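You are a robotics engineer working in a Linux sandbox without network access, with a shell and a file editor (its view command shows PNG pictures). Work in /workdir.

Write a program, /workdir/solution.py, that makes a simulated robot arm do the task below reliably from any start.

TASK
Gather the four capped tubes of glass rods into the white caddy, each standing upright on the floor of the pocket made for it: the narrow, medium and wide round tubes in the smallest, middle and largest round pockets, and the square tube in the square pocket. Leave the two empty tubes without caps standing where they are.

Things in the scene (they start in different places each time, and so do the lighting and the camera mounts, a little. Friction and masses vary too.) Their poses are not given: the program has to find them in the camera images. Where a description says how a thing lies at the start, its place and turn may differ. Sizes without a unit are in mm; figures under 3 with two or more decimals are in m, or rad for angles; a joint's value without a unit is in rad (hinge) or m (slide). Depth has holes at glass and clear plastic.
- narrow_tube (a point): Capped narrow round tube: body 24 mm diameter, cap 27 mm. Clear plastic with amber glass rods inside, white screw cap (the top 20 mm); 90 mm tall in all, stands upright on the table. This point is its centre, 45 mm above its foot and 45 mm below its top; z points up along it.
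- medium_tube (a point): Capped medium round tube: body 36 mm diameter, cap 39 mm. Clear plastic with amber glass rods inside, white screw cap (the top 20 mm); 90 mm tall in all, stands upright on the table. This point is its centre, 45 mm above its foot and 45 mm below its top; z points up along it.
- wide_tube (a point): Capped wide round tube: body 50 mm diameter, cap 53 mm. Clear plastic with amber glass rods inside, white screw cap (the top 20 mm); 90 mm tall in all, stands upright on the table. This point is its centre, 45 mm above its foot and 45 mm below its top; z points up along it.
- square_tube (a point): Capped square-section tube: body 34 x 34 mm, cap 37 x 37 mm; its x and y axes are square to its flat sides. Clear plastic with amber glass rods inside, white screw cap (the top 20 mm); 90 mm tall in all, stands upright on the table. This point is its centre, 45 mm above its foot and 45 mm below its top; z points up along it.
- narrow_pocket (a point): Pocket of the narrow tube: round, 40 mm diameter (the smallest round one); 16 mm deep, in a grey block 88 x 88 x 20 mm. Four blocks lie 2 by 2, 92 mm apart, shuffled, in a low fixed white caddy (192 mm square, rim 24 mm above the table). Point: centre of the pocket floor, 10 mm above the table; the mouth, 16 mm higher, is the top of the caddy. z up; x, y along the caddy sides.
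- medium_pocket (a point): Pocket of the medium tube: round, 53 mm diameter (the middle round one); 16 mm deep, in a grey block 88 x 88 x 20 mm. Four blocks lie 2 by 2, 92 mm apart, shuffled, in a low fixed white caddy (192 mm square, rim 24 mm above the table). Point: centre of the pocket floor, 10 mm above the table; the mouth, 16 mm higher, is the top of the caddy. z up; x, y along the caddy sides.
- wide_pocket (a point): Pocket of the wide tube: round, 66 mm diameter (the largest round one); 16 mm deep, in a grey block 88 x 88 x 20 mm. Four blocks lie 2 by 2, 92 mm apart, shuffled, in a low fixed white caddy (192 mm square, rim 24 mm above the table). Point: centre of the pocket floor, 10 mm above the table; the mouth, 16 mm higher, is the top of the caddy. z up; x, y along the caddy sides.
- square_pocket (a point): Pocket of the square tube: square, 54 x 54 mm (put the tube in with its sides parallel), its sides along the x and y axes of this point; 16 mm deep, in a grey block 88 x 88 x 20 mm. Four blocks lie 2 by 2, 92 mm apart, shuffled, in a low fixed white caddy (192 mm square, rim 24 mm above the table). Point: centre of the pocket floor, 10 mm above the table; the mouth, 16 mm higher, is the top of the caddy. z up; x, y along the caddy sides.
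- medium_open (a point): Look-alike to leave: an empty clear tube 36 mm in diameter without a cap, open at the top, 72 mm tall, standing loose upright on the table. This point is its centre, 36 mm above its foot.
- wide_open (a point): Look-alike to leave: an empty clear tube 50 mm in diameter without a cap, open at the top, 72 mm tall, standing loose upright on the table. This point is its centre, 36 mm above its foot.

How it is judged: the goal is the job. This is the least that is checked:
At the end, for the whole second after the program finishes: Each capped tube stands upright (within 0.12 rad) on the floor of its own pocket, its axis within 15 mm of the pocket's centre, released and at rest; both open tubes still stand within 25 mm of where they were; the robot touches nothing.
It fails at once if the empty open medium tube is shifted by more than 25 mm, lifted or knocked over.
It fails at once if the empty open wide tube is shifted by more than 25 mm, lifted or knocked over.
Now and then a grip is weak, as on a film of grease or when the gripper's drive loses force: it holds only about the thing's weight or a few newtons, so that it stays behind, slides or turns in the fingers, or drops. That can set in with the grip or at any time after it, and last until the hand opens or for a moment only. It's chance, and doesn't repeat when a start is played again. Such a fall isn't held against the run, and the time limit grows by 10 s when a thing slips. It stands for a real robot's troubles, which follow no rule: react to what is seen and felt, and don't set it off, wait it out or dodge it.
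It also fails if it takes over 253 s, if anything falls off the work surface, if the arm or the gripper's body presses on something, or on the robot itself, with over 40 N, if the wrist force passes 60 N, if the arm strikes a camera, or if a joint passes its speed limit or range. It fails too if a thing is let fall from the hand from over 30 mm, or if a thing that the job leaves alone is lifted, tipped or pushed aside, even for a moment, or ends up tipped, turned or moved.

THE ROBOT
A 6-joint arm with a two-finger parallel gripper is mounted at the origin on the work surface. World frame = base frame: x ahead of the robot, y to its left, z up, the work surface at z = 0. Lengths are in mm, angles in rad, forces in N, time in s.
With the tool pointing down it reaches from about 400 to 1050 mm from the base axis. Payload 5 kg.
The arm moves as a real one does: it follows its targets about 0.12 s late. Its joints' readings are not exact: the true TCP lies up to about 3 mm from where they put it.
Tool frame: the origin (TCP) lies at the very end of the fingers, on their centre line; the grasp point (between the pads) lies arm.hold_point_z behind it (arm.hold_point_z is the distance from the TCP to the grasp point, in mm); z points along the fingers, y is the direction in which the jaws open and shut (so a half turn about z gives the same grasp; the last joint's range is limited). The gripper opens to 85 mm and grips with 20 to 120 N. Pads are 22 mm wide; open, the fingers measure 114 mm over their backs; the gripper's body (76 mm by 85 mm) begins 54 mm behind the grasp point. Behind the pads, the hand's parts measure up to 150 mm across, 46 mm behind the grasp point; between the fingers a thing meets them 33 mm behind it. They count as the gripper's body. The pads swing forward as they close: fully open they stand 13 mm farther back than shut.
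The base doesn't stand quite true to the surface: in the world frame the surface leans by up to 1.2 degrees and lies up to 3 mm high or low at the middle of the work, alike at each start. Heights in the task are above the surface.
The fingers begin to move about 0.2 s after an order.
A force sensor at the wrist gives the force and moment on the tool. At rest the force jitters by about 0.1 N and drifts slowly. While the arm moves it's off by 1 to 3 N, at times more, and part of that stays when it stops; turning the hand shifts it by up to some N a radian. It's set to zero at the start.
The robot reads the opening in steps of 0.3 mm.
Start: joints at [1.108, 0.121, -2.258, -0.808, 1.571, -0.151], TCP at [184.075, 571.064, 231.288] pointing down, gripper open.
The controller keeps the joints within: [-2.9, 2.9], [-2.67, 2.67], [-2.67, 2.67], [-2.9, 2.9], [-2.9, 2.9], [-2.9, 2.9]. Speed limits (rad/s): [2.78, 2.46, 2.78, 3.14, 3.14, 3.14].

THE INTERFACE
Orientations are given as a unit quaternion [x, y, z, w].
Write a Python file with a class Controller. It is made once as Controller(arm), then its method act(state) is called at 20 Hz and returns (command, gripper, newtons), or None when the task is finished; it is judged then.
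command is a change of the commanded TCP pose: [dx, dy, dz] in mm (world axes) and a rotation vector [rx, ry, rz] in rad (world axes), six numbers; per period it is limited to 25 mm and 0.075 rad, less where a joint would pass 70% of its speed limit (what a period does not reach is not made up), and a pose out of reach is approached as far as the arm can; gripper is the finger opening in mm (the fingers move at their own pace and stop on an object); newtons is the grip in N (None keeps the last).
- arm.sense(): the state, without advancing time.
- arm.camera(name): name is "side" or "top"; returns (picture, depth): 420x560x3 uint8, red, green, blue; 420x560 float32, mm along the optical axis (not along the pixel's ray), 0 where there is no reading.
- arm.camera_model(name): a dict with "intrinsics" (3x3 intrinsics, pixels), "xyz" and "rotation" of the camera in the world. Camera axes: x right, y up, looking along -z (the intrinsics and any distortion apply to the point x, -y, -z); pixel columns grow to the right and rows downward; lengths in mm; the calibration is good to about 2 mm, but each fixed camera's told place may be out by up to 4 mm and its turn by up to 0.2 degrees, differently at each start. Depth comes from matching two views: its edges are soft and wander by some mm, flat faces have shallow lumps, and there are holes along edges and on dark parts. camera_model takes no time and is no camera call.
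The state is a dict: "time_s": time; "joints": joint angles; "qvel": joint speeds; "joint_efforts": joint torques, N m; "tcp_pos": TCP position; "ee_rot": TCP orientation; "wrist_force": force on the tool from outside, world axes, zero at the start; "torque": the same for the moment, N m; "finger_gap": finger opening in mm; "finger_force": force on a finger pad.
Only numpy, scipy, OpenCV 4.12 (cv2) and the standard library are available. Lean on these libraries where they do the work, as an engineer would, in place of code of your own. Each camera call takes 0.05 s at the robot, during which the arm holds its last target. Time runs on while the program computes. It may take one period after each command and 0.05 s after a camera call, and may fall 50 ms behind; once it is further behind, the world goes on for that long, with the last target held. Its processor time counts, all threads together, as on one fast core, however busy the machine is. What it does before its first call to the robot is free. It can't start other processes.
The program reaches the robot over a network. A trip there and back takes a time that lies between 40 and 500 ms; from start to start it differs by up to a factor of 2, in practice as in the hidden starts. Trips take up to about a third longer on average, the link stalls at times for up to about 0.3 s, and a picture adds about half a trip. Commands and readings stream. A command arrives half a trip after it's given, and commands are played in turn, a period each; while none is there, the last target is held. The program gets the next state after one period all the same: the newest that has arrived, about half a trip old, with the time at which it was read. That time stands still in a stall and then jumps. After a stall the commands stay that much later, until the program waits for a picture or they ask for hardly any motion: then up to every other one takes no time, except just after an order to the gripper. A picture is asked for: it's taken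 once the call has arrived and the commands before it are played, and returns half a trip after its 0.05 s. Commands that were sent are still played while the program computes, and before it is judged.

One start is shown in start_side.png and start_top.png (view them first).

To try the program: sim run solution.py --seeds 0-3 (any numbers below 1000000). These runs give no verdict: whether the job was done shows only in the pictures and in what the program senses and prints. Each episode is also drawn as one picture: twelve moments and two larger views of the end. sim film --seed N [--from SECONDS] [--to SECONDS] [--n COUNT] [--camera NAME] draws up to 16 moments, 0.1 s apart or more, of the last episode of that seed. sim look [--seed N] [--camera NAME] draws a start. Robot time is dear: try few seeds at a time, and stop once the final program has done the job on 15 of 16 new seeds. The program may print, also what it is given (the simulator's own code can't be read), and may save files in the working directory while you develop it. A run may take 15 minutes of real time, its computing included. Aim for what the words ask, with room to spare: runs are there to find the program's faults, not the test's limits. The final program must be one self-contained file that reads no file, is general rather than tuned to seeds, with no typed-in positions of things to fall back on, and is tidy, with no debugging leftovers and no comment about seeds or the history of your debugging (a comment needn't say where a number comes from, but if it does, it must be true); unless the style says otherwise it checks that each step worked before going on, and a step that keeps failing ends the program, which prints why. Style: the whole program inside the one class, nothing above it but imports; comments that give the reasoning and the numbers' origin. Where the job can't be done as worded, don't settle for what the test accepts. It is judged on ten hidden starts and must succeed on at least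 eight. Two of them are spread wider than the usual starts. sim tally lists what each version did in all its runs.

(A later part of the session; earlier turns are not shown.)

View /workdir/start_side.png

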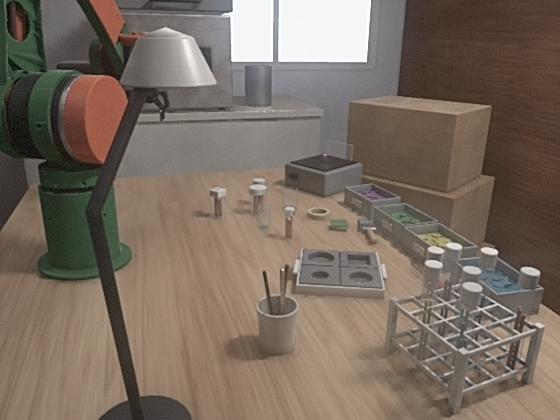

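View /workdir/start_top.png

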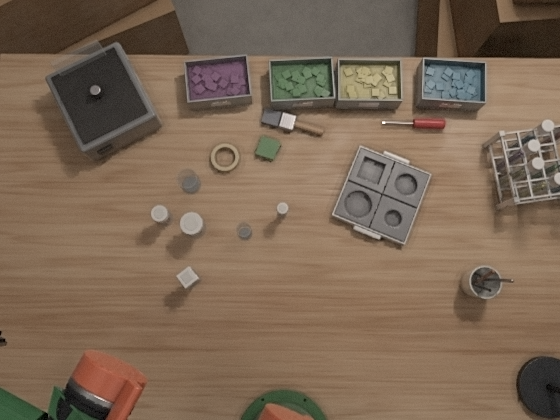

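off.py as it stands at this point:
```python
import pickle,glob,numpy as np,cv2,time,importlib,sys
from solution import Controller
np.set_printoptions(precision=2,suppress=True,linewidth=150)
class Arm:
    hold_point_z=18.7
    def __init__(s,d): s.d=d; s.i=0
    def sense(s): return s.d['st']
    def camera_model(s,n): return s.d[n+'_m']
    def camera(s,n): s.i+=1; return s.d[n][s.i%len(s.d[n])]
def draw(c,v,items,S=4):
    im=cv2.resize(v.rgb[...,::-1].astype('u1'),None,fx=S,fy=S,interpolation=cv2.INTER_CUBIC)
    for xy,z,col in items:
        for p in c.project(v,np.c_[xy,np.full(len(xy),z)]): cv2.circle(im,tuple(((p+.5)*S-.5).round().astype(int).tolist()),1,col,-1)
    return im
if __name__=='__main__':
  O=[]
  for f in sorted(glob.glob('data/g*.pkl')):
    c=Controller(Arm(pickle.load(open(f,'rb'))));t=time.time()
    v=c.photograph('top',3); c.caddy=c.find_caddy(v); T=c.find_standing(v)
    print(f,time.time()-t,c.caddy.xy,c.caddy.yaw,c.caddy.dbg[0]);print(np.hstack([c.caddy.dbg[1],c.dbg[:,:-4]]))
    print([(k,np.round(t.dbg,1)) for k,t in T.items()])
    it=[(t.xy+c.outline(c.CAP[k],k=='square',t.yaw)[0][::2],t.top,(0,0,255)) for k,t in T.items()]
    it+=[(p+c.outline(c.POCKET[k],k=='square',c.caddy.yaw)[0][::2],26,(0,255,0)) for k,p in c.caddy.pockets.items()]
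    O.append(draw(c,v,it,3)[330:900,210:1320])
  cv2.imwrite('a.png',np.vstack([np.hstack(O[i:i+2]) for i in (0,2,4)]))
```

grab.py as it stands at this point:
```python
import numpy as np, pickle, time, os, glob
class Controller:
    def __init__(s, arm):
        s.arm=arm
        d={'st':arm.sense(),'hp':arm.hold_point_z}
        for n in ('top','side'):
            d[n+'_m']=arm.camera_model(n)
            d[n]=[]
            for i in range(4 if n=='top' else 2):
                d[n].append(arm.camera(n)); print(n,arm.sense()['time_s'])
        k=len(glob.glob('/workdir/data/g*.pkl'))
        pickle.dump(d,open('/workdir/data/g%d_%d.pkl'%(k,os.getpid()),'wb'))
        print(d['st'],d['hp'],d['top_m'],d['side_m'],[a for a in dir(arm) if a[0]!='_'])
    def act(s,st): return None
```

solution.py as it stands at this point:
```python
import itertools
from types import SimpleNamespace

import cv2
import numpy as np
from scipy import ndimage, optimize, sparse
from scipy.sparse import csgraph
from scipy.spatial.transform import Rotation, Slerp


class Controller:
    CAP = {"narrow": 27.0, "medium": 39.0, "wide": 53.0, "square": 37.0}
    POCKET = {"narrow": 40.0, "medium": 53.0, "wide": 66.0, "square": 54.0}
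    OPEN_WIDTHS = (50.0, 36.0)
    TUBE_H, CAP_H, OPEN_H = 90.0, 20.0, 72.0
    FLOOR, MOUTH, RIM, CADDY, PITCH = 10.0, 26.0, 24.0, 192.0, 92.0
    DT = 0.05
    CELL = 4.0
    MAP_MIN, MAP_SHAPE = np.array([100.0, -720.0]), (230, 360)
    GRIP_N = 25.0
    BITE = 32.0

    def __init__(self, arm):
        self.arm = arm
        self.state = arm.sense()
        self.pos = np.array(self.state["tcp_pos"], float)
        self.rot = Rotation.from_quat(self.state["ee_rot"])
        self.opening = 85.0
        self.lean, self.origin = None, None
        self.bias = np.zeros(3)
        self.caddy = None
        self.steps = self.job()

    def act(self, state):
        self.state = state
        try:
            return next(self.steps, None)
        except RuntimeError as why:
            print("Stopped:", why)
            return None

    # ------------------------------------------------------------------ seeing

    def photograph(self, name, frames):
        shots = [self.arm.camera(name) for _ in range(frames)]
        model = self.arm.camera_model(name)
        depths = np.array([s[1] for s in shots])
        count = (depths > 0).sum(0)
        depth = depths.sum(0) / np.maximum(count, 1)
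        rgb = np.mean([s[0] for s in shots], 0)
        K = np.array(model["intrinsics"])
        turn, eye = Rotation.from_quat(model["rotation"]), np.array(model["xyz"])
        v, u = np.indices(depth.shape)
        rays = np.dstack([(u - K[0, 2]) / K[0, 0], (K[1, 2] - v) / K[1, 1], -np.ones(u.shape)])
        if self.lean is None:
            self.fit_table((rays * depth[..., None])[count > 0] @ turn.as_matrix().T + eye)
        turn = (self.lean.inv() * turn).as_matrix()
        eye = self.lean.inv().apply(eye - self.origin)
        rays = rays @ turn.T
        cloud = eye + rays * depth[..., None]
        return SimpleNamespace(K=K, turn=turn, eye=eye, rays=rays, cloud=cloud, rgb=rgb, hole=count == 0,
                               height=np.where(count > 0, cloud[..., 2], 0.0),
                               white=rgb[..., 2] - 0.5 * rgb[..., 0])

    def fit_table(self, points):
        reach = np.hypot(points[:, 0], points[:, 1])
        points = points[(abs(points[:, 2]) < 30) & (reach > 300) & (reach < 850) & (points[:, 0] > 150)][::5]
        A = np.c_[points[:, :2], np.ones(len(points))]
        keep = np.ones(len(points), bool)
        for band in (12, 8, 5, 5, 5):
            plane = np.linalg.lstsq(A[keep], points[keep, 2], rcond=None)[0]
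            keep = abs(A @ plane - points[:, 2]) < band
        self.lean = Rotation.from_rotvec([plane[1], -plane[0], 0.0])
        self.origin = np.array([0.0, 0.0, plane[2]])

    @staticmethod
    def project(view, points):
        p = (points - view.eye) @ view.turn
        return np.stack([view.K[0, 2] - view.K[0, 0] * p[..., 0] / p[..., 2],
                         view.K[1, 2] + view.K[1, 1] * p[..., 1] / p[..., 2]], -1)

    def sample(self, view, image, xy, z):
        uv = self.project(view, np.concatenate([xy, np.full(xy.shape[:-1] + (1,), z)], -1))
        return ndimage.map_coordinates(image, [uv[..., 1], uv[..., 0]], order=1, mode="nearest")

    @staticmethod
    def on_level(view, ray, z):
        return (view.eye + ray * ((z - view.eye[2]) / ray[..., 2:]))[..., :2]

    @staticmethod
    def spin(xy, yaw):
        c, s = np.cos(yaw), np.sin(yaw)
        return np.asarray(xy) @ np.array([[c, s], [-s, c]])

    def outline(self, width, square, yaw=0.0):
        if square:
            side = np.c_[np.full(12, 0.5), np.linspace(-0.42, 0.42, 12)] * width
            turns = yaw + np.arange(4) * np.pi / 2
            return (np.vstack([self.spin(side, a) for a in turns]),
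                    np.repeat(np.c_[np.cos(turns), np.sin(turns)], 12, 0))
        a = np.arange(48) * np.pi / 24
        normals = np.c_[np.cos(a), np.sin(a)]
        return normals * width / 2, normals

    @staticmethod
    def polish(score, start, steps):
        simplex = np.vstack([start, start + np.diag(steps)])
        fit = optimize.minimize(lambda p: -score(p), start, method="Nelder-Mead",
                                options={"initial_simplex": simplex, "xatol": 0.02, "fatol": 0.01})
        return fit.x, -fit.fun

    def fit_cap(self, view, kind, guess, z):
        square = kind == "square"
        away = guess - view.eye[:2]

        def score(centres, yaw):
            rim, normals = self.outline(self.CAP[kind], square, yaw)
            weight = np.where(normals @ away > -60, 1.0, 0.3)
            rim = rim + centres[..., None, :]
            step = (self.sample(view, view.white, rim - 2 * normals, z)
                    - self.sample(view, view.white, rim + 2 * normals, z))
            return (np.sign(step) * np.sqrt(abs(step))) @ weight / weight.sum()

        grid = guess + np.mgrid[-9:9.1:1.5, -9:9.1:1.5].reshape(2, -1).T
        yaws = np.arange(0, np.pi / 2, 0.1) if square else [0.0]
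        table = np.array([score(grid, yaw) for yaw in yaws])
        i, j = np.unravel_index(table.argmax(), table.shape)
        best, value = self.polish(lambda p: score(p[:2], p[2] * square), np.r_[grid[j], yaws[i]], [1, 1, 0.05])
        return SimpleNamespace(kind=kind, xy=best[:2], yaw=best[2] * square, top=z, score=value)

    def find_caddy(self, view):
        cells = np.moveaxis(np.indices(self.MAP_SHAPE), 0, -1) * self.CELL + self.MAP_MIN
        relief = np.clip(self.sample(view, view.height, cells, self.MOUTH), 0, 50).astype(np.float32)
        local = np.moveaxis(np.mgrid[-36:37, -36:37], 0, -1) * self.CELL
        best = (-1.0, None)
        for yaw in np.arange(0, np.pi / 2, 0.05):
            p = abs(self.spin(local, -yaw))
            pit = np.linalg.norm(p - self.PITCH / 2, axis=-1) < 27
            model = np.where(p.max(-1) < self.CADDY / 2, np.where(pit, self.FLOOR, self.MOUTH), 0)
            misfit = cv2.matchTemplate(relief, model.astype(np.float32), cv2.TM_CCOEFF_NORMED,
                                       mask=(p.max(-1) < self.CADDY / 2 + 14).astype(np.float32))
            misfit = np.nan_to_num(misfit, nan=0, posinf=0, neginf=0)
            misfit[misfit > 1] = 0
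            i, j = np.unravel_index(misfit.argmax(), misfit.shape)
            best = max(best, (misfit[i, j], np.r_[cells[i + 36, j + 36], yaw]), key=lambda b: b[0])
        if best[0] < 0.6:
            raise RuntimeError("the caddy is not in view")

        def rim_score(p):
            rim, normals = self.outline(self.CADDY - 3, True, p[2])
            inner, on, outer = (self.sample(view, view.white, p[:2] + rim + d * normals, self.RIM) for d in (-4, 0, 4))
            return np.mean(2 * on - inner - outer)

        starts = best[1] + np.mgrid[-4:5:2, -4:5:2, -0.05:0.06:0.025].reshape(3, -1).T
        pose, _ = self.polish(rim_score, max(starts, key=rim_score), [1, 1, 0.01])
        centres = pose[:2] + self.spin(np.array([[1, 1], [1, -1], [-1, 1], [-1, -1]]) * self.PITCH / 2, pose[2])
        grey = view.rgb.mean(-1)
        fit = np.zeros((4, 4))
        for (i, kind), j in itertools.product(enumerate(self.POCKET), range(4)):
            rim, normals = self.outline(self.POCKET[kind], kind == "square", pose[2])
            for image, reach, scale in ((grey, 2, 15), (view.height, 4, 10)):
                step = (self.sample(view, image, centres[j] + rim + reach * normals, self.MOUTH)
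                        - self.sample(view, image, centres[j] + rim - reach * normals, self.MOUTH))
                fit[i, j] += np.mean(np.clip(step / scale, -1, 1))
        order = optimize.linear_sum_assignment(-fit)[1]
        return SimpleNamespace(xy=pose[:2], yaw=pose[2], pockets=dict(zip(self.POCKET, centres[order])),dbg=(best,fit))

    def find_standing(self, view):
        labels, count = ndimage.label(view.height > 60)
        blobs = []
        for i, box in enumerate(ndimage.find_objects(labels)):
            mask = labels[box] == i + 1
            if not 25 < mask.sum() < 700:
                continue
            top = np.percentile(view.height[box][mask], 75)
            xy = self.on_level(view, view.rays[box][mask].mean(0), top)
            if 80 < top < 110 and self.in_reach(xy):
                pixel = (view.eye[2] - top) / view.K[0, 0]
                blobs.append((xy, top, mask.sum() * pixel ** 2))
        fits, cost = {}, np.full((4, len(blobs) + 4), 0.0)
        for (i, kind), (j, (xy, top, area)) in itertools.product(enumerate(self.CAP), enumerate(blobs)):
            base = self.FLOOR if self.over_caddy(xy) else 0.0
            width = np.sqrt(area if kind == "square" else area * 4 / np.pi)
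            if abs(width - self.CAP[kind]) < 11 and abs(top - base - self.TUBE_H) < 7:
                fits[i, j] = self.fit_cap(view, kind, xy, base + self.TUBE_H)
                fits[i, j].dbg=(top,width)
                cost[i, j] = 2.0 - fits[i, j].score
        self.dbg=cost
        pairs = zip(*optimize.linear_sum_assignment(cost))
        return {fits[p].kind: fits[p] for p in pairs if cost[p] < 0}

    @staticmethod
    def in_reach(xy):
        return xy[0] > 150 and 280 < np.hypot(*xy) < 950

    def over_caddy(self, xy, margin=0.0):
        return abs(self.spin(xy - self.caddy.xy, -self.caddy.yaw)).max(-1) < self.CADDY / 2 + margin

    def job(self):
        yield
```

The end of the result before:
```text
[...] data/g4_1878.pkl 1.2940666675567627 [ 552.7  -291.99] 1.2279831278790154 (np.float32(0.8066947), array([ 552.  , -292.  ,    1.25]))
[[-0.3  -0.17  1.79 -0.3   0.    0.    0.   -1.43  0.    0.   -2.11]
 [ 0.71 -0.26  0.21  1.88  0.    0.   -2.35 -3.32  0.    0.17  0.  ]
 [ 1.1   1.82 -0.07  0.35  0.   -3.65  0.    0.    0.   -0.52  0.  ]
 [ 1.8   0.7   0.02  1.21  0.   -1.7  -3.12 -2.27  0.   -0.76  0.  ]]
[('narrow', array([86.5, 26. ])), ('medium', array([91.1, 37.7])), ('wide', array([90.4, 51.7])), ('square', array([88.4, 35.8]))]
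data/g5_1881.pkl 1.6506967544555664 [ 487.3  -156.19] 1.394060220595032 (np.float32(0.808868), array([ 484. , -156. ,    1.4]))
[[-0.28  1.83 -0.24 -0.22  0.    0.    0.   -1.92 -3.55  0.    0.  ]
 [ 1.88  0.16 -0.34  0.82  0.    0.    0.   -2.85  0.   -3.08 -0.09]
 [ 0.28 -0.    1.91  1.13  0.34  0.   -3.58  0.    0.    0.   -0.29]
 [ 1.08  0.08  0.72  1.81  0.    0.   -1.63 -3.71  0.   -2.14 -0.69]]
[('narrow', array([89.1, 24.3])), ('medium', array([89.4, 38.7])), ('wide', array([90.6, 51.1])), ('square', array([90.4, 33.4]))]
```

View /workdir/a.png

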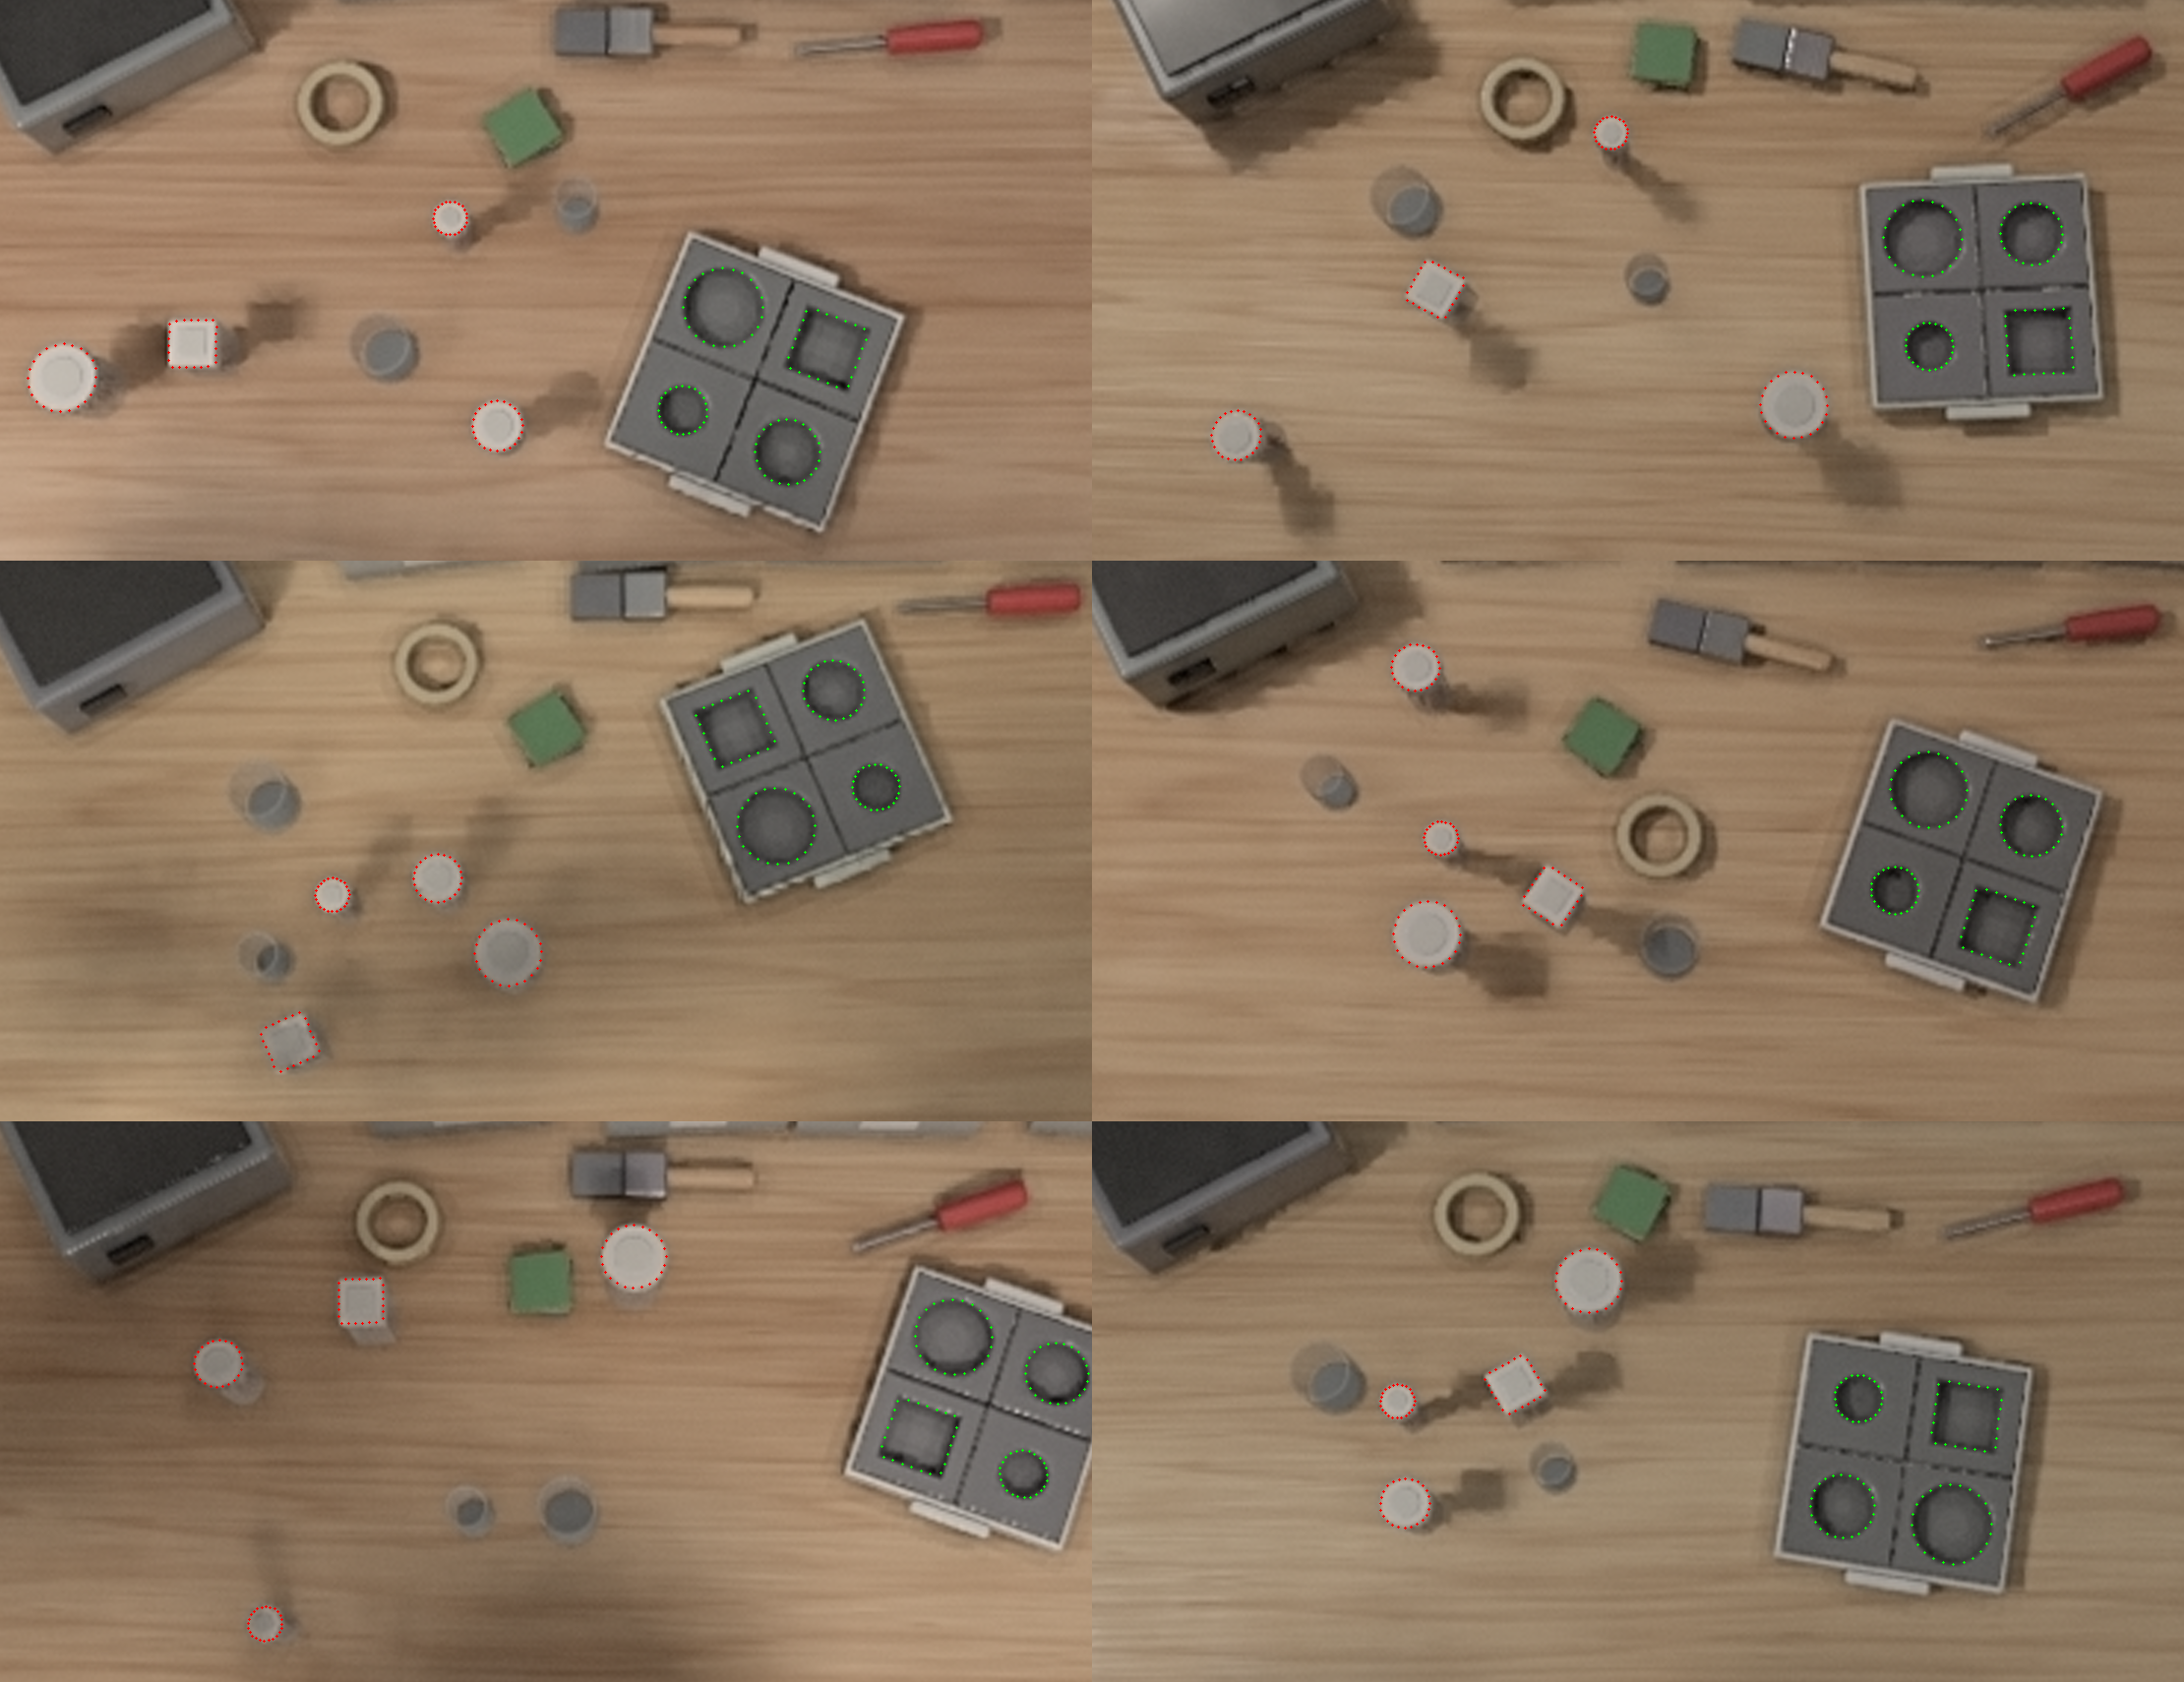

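```bash
cd /workdir; python3 - <<'E'
s=open('solution.py').read()
s=s[:s.index('    def job(self):')]
s=s.replace('''        self.pos = np.array(self.state["tcp_pos"], float)
        self.rot = Rotation.from_quat(self.state["ee_rot"])
''','''        self.pos = np.array(self.state["tcp_pos"], float)
        self.rot = Rotation.from_quat(self.state["ee_rot"])
        self.cells = np.moveaxis(np.indices(self.MAP_SHAPE), 0, -1) * self.CELL + self.MAP_MIN
        self.bias_rows, self.bias_values = [np.eye(2) * 0.2], [np.zeros(2)]
''').replace('''        cells = np.moveaxis(np.indices(self.MAP_SHAPE), 0, -1) * self.CELL + self.MAP_MIN
        relief''','''        cells = self.cells
        relief''').replace("GRIP_N = 25.0","GRIP_N = 20.0\n    TRAVEL_Z = 170.0")
s+='''    def find_open(self, view, standing):
        fine = np.moveaxis(np.indices(np.multiply(self.MAP_SHAPE, 2)), 0, -1) * 2.0 + self.MAP_MIN
        hole = view.hole.astype(np.float32)
        glass = np.mean([self.sample(view, hole, fine, z) for z in (6, 26, 46, 66)], 0)
        radius = 2 * np.hypot(*np.mgrid[-18:19, -18:19])
        free = self.in_reach(fine)
        for tube in standing:
            free &= np.linalg.norm(fine - tube.xy, axis=-1) > self.CAP[tube.kind] / 2 + 15
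        found = []
        for width in self.OPEN_WIDTHS:
            wall, beside = (abs(radius - width / 2 - d) < 1.2 for d in (-1, 7))
            score = cv2.filter2D(glass, -1, wall / wall.sum() - beside / beside.sum()) * free
            best = np.unravel_index(score.argmax(), score.shape)
            if score[best] < 0.25:
                raise RuntimeError("an open tube is not in view, so no path is known to be safe")
            found.append((fine[best], width))
            print('open',width,fine[best],score[best])
            free &= np.linalg.norm(fine - fine[best], axis=-1) > width / 2 + 15
        return found

    def silhouette(self, view, points):
        mask = np.zeros(view.hole.shape, np.uint8)
        hull = cv2.convexHull(np.round(self.project(view, points) * 16).astype(np.int32))
        return cv2.fillConvexPoly(mask, hull, 1, shift=4) > 0

    def map_clutter(self, view):
        """Heights of everything but the tubes."""
        known = np.zeros(view.hole.shape, bool)
        for xy, width, top in self.columns():
            rim = xy + self.outline(width + 20, False)[0]
            known |= self.silhouette(view, np.vstack([np.c_[rim, np.full(len(rim), z)] for z in (0, top)]))
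        height = cv2.medianBlur(view.height.astype(np.float32), 3)
        tint = cv2.GaussianBlur(view.rgb[..., 2] / (view.rgb[..., 0] + 1), (0, 0), 0.7)
        flat = abs(height) < 6
        odd = abs(tint - np.median(tint[flat])) > 0.13
        seen = ((height > 7) | (odd & flat)) & ~known & ~view.hole & (height < 260)
        index = np.round((self.on_level(view, view.rays[seen], height[seen, None]) - self.MAP_MIN) / self.CELL).astype(int)
        inside = ((index >= 0) & (index < self.MAP_SHAPE)).all(1)
        relief = np.zeros(self.MAP_SHAPE)
        np.maximum.at(relief, tuple(index[inside].T), np.maximum(height[seen][inside], 22.0))
        relief[self.over_caddy(self.cells, 2)] = self.MOUTH
        return relief

    def columns(self, without=None):
        return ([(xy, width, self.OPEN_H) for xy, width in self.open_tubes]
                + [(t.xy, self.span(t.kind), t.top) for t in self.standing.values() if t.kind != without])

    def span(self, kind):
        return self.CAP[kind] * (np.sqrt(2) if kind == "square" else 1)

    def obstacles(self, without):
        relief = self.clutter.copy()
        for xy, width, top in self.columns(without):
            relief[np.linalg.norm(self.cells - xy, axis=-1) < width / 2 + 1] = top
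        return relief

    # ---------------------------------------------------------------- planning

    @staticmethod
    def attitude(pose):
        return Rotation.from_euler("ZYX", [pose[3], pose[4], np.pi])

    @staticmethod
    def nearest_turn(yaw, wanted, period=np.pi):
        return wanted + (yaw - wanted + period / 2) % period - period / 2

    @staticmethod
    def bearing(xy):
        return np.arctan2(xy[1], xy[0])

    def solid_points(self, relief, xy):
        near = (relief > 0) & (np.linalg.norm(self.cells - xy, axis=-1) < 230)
        points = [np.c_[self.cells[near & (relief > d)], relief[near & (relief > d)] - d] for d in range(0, 200, 10)]
        return np.vstack(points + [np.r_[xy, -500.0]])

    def hand_room(self, points, pose, opening):
        local = self.attitude(pose).inv().apply(points - pose[:3])
        x, y, back = abs(local[:, 0]), abs(local[:, 1]), -local[:, 2]
        room = np.inf
        for half_x, half_y, start, end in ((11, opening / 2 + 15, 0, 40), (20, opening / 2 + 30, 40, 60),
                                           (20, 75, 60, 110), (38, 43, 72, 170), (55, 55, 150, 300)):
            gaps = np.maximum([x - half_x, y - half_y, np.maximum(start - back, back - end)], 0)
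            room = min(room, np.linalg.norm(gaps, axis=0).min())
        return room

    def grasps(self, tube):
        """(room, pose) of each way to take a standing tube by its cap."""
        points = self.solid_points(self.obstacles(tube.kind), tube.xy)
        yaws = tube.yaw + np.arange(2) * np.pi / 2 if tube.kind == "square" else np.arange(18) * np.pi / 18
        poses = [np.r_[tube.xy, tube.top - self.BITE, self.nearest_turn(yaw, self.bearing(tube.xy)), 0] for yaw in yaws]
        return [(self.hand_room(points, pose, self.CAP[tube.kind] + 24), pose) for pose in poses]

    def route(self, kind, start, goal):
        relief = self.obstacles(kind)

        def spread(image, radius):
            size = 2 * int(np.ceil(radius / self.CELL)) + 1
            return cv2.dilate(image, cv2.getStructuringElement(cv2.MORPH_ELLIPSE, (size, size)))

        tip = self.TUBE_H - self.BITE
        need = 9 + np.maximum.reduce([spread(relief, self.span(kind) / 2 + 10),
                                      spread(relief, self.CAP[kind] / 2 + 26) - tip,
                                      spread(relief, 85) - tip - 45])
        toll = 1 + spread(need, 8) / 9 + 6 * np.exp(-ndimage.distance_transform_edt(relief < 50) * self.CELL / 60)
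        for xy, _ in self.open_tubes:
            toll += 20 * np.exp(-(np.linalg.norm(self.cells - xy, axis=-1) / 90) ** 2)
        toll += np.maximum(400 - np.linalg.norm(self.cells, axis=-1), 0) / 3
        toll = toll[::2, ::2]
        ids = np.arange(toll.size).reshape(toll.shape)
        a, b, cost = [], [], []
        for di, dj in ((0, 1), (1, 0), (1, 1), (1, -1)):
            source = ids[:-1, 1:-1].ravel()
            target = source + di * toll.shape[1] + dj
            a.append(source), b.append(target)
            cost.append((toll.flat[source] + toll.flat[target]) * np.hypot(di, dj))
        graph = sparse.csr_matrix((np.concatenate(cost), (np.concatenate(a), np.concatenate(b))), (toll.size,) * 2)
        first, last = (ids[tuple(np.round((p - self.MAP_MIN) / (2 * self.CELL)).astype(int))] for p in (start, goal))
        before = csgraph.dijkstra(graph, directed=False, indices=last, return_predecessors=True)[1]
        chain = [first]
        while chain[-1] != last:
            chain.append(before[chain[-1]])
        path = np.vstack([start, self.cells[::2, ::2].reshape(-1, 2)[chain[1:-1]], goal])
        path = ndimage.gaussian_filter1d(np.pad(path, ((8, 8), (0, 0)), "reflect", reflect_type="odd"), 2, axis=0)[8:-8]
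        along = np.r_[0, np.cumsum(np.linalg.norm(np.diff(path, axis=0), axis=1))]
        floor = need[tuple(np.round((path - self.MAP_MIN) / self.CELL).astype(int).T)]
        foot = (floor - np.maximum(abs(along[:, None] - along) - 12, 0) * 0.8).max(1)
        return path, foot, along / max(along[-1], 1e-6)

    # ------------------------------------------------------------------ moving

    def to_world(self, pose):
        return self.lean.apply(pose[:3] + self.bias) + self.origin, self.lean * self.attitude(pose)

    def sensed_pose(self):
        """Where the readings put the hand, as (x, y, z, yaw, pitch)."""
        xyz = self.lean.inv().apply(self.state["tcp_pos"] - self.origin) - self.bias
        yaw, pitch, _ = (self.lean.inv() * Rotation.from_quat(self.state["ee_rot"])).as_euler("ZYX")
        return np.r_[xyz, self.nearest_turn(yaw, self.bearing(xyz), 2 * np.pi), pitch]

    def order(self, pose):
        pos, rot = self.to_world(pose)
        step = np.r_[pos - self.pos, (rot * self.rot.inv()).as_rotvec()]
        self.pose, self.pos, self.rot = pose, pos, rot
        return step, self.opening, self.GRIP_N

    def hold(self):
        return np.zeros(6), self.opening, self.GRIP_N

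    def wait(self, seconds):
        for _ in range(round(seconds / self.DT)):
            yield self.hold()

    def move(self, poses, speed, stop=None, settle=True):
        poses = np.vstack([self.pose, poses])
        steps = np.diff(poses, axis=0)
        spans = np.maximum(np.linalg.norm(steps[:, :3], axis=1) / speed, np.linalg.norm(steps[:, 3:], axis=1) / 0.9)
        times = np.r_[0, np.cumsum(spans + 1e-6)]
        blend = 4 if speed > 30 else 1
        ticks = np.arange(-blend, times[-1] / self.DT + blend + 1) * self.DT
        track = np.column_stack([np.interp(ticks, times, column) for column in poses.T])
        for pose in ndimage.uniform_filter1d(track, 2 * blend + 1, axis=0, mode="nearest")[1:]:
            yield self.order(pose)
            if stop and stop():
                return False
        if settle:
            return (yield from self.settle(stop))
        return True

    def settle(self, stop=None):
        for _ in range(60):
            if stop and stop():
                return False
            if np.linalg.norm(self.state["tcp_pos"] - self.pos) < 1.5 and abs(self.state["qvel"]).max() < 0.02:
                return True
            yield self.hold()
        print('unsettled',self.state["tcp_pos"] - self.pos)
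        return True

    def raised(self, pose, z):
        return np.r_[pose[:2], z, pose[3:]]

    def travel(self, goal, settle=True):
        """Up, round the base at travel height, and down to the goal."""
        a, b = self.pose, goal
        t = np.linspace(0, 1, 20)
        arc = a + t[:, None] * (b - a)
        angle = self.bearing(a) + t * (self.bearing(b) - self.bearing(a))
        radius = np.hypot(*a[:2]) + t * (np.hypot(*b[:2]) - np.hypot(*a[:2]))
        arc[:, 0], arc[:, 1] = radius * np.cos(angle), radius * np.sin(angle)
        arc[:, 2] = np.maximum(arc[:, 2], self.TRAVEL_Z)
        yield from self.move(np.vstack([self.raised(a, arc[0, 2]), arc, b]), 320, settle=settle)

    def fingers(self, opening):
        self.opening = opening
        start, gaps = self.state["finger_gap"], []
        for tick in range(70):
            yield self.hold()
            gaps.append((self.state["time_s"], self.state["finger_gap"]))
            recent = [g for t, g in gaps if t > gaps[-1][0] - 0.21]
            if len(set(gaps)) > 4 and np.ptp(recent) < 0.5 and len(recent) > 2 and abs(recent[-1] - start) > 2:
                break
        return self.state["finger_gap"]

    def pushed(self, limit):
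        rest = np.array(self.state["wrist_force"])
        return lambda: np.linalg.norm(self.state["wrist_force"] - rest) > limit

    # --------------------------------------------------------------------- job

    def look(self):
        yield from self.travel(self.park)
        self.standing = self.find_standing(self.photograph("top", 2))
        self.state = self.arm.sense()

    def take(self, tube, pose):
        self.opening = self.CAP[tube.kind] + 24
        yield from self.travel(self.raised(pose, tube.top + 20))
        if not (yield from self.move(pose, 50, self.pushed(8))):
            return False
        gap = yield from self.fingers(self.CAP[tube.kind] - 12)
        print('gap',tube.kind,gap,self.state['finger_force'])
        return abs(gap - self.CAP[tube.kind]) < 3.5

    def let_go(self, kind):
        yield from self.fingers(self.CAP[kind] + 18)
        yield from self.move(self.raised(self.pose, self.pose[2] + self.BITE + 10), 80, settle=False)

    def learn_bias(self, notes):
        for kind, pick_yaw, pose, bias in notes:
            if kind in self.standing:
                miss = self.standing[kind].xy - pose[:2]
                print('miss',kind,self.spin(miss,-pose[3]).round(1))
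                M = np.outer(self.spin([1, 0], pose[3]), self.spin([1, 0], pick_yaw)) - np.eye(2)
                self.bias_rows.append(M)
                self.bias_values.append(miss + M @ bias)
        self.bias[:2] = np.linalg.lstsq(np.vstack(self.bias_rows), np.concatenate(self.bias_values), rcond=None)[0]
        print('bias',self.bias.round(1))

    def calibrate(self):
        options = [(min(room, 15), tube, pose) for tube in self.standing.values() for room, pose in self.grasps(tube)]
        pair = max((p for p in itertools.combinations(options, 2) if p[0][1] is not p[1][1]),
                   key=lambda p: min(p[0][0], p[1][0]) + 20 * abs(np.sin(p[0][2][3] - p[1][2][3]))
                   + 0.02 * (self.CAP[p[0][1].kind] + self.CAP[p[1][1].kind]))
        notes = []
        for _, tube, pose in sorted(pair, key=lambda o: -o[1].xy[1]):
            if (yield from self.take(tube, pose)):
                notes.append((tube.kind, pose[3], pose, self.bias[:2].copy()))
            yield from self.let_go(tube.kind)
        yield from self.look()
        self.learn_bias(notes)

    def deliver(self, tube):
        kind, pocket = tube.kind, self.caddy.pockets[tube.kind]
        middle = self.bearing(tube.xy + pocket)
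        room, pick = max(self.grasps(tube), key=lambda g: min(g[0], 18) + np.cos(2 * (g[1][3] - middle)))
        pick[3] = self.nearest_turn(pick[3], middle)
        yaw = self.nearest_turn(self.caddy.yaw, pick[3], np.pi / 2) if kind == "square" else pick[3]
        tip = self.TUBE_H - self.BITE
        place = np.r_[pocket, self.FLOOR + tip, yaw, 0]
        path, foot, share = self.route(kind, tube.xy, pocket)
        print(self.state['time_s'],'deliver',kind,'room',room,'foot',foot[::5].round())
        notes=[]
        if (yield from self.take(tube, pick)):
            gap = self.state["finger_gap"]
            lost = lambda: self.state["finger_gap"] < gap - 5
            yield from self.move(self.raised(pick, tip + foot[0]), 40, lost, settle=False)
            if (yield from self.move(np.c_[path, tip + foot, pick[3] + share * (yaw - pick[3]), 0 * foot], 120, lost)):
                touch = self.pushed(4)
                if (yield from self.move(self.raised(place, place[2] + 3), 12, touch)):
                    touch = self.pushed(2.5)
                    yield from self.move(self.raised(place, place[2] - 5), 3, touch)
                print('touch',self.sensed_pose()[2]-place[2],self.pose[2]-place[2],self.state['wrist_force'])
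                yield from self.move(self.raised(place, self.sensed_pose()[2]), 20)
                notes.append((kind, pick[3], place, self.bias[:2].copy()))
            else: print('LOST')
        yield from self.let_go(kind)
        yield from self.look()
        self.learn_bias(notes)

    def job(self):
        view = self.photograph("top", 3)
        self.caddy = self.find_caddy(view)
        self.standing = self.find_standing(view)
        self.open_tubes = self.find_open(view, self.standing.values())
        self.clutter = self.map_clutter(view)
        self.pose = self.sensed_pose()
        self.park = self.pose.copy()
        yield from self.calibrate()
        for _ in range(6):
            todo = [t for t in self.standing.values() if np.linalg.norm(t.xy - self.caddy.pockets[t.kind]) > 13]
            if not todo:
                break
            yield from self.deliver(min(todo, key=lambda t: np.linalg.norm(t.xy - self.caddy.xy)))
        print('end',{k:(t.xy-self.caddy.pockets[k]).round(1) for k,t in self.standing.items()})
'''
s=s.replace("return xy[0] > 150 and 280 < np.hypot(*xy) < 950","return (xy[..., 0] > 150) & (abs(np.linalg.norm(xy, axis=-1) - 615) < 335)")
open('solution.py','w').write(s)
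E
cat > devtail.py <<'E'

import pickle as _pk, os as _os, time as _tm
_Base=Controller
class _Arm:
    def __init__(s,a,log): s.a=a; s.log=log; s.hold_point_z=a.hold_point_z
    def sense(s): return s.a.sense()
    def camera_model(s,n): m=s.a.camera_model(n); s.log[n+'_m']=m; return m
    def camera(s,n): r=s.a.camera(n); s.log['pics'].append((n,len(s.log['st']),r)); return r
class Controller(_Base):
    def __init__(s,arm):
        s.log={'pics':[],'st':[],'cmd':[]}
        s.name='/workdir/data/r%d_%d.pkl'%(_tm.time(),_os.getpid()); print(s.name)
        super().__init__(_Arm(arm,s.log))
    def act(s,st):
        try: r=super().act(st)
        except Exception:
            _pk.dump(s.log,open(s.name,'wb')); raise
        s.log['st'].append(dict(st)); s.log['cmd'].append((s.pos.copy(),s.opening,getattr(s,'pose',None)))
        if r is None: _pk.dump(s.log,open(s.name,'wb'))
        return r
E
cat > off2.py <<'E'
from off import *
O=[]
for f in sorted(glob.glob('data/g*.pkl')):
    c=Controller(Arm(pickle.load(open(f,'rb'))));t=time.time()
    v=c.photograph('top',3); c.caddy=c.find_caddy(v); c.standing=c.find_standing(v); c.open_tubes=c.find_open(v,c.standing.values()); c.clutter=c.map_clutter(v)
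    im=cv2.applyColorMap(np.clip(c.obstacles(None)*2,0,255).astype('u1'),cv2.COLORMAP_TURBO); im=cv2.resize(im,None,fx=2,fy=2,interpolation=0)
    for k,t in c.standing.items():
        t0=time.time();p,foot,_=c.route(k,t.xy,c.caddy.pockets[k]); g=c.grasps(t); print(k,round(max(x[0] for x in g)),foot.max().round(),round(time.time()-t0,2))
        for q,z in zip(p,foot): cv2.circle(im,tuple(((q-c.MAP_MIN)/2)[::-1].round().astype(int).tolist()),1,(255,255,255) if z<15 else (0,255,255) if z<45 else (0,0,255),-1)
    O.append(im[::-1,::-1])
cv2.imwrite('a.png',np.vstack([np.hstack(O[i:i+2]) for i in (0,2,4)]))
E
python3 off2.py
```

View /workdir/a.png

```text
open 50.0 [492. 196.] 0.7002319
open 36.0 [610.  36.] 0.6770614
narrow 60 35.0 0.08
medium 74 35.0 0.09
wide 56 99.0 0.09
square 54 35.0 0.08
open 50.0 [588. 288.] 0.64173114
open 36.0 [528.  82.] 0.71003425
narrow 46 35.0 0.09
medium 114 41.0 0.09
wide 65 35.0 0.1
square 33 35.0 0.09
open 50.0 [590. 314.] 0.6271021
open 36.0 [454. 312.] 0.68147516
narrow 41 35.0 0.09
medium 33 35.0 0.09
wide 44 35.0 0.1
square 50 35.0 0.09
open 50.0 [460.  36.] 0.79859143
open 36.0 [594. 326.] 0.6266994
narrow 24 35.0 0.09
medium 51 35.0 0.11
wide 33 99.0 0.09
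square 29 35.0 0.09
open 50.0 [458.  62.] 0.80202156
open 36.0 [456. 144.] 0.7663775
narrow 50 35.0 0.08
medium 53 35.0 0.09
wide 41 35.0 0.1
square 42 35.0 0.08
open 50.0 [560. 324.] 0.618934
open 36.0 [484. 138.] 0.7496855
narrow 19 35.0 0.09
medium 44 35.0 0.09
wide 51 35.0 0.11
square 16 35.0 0.09
```

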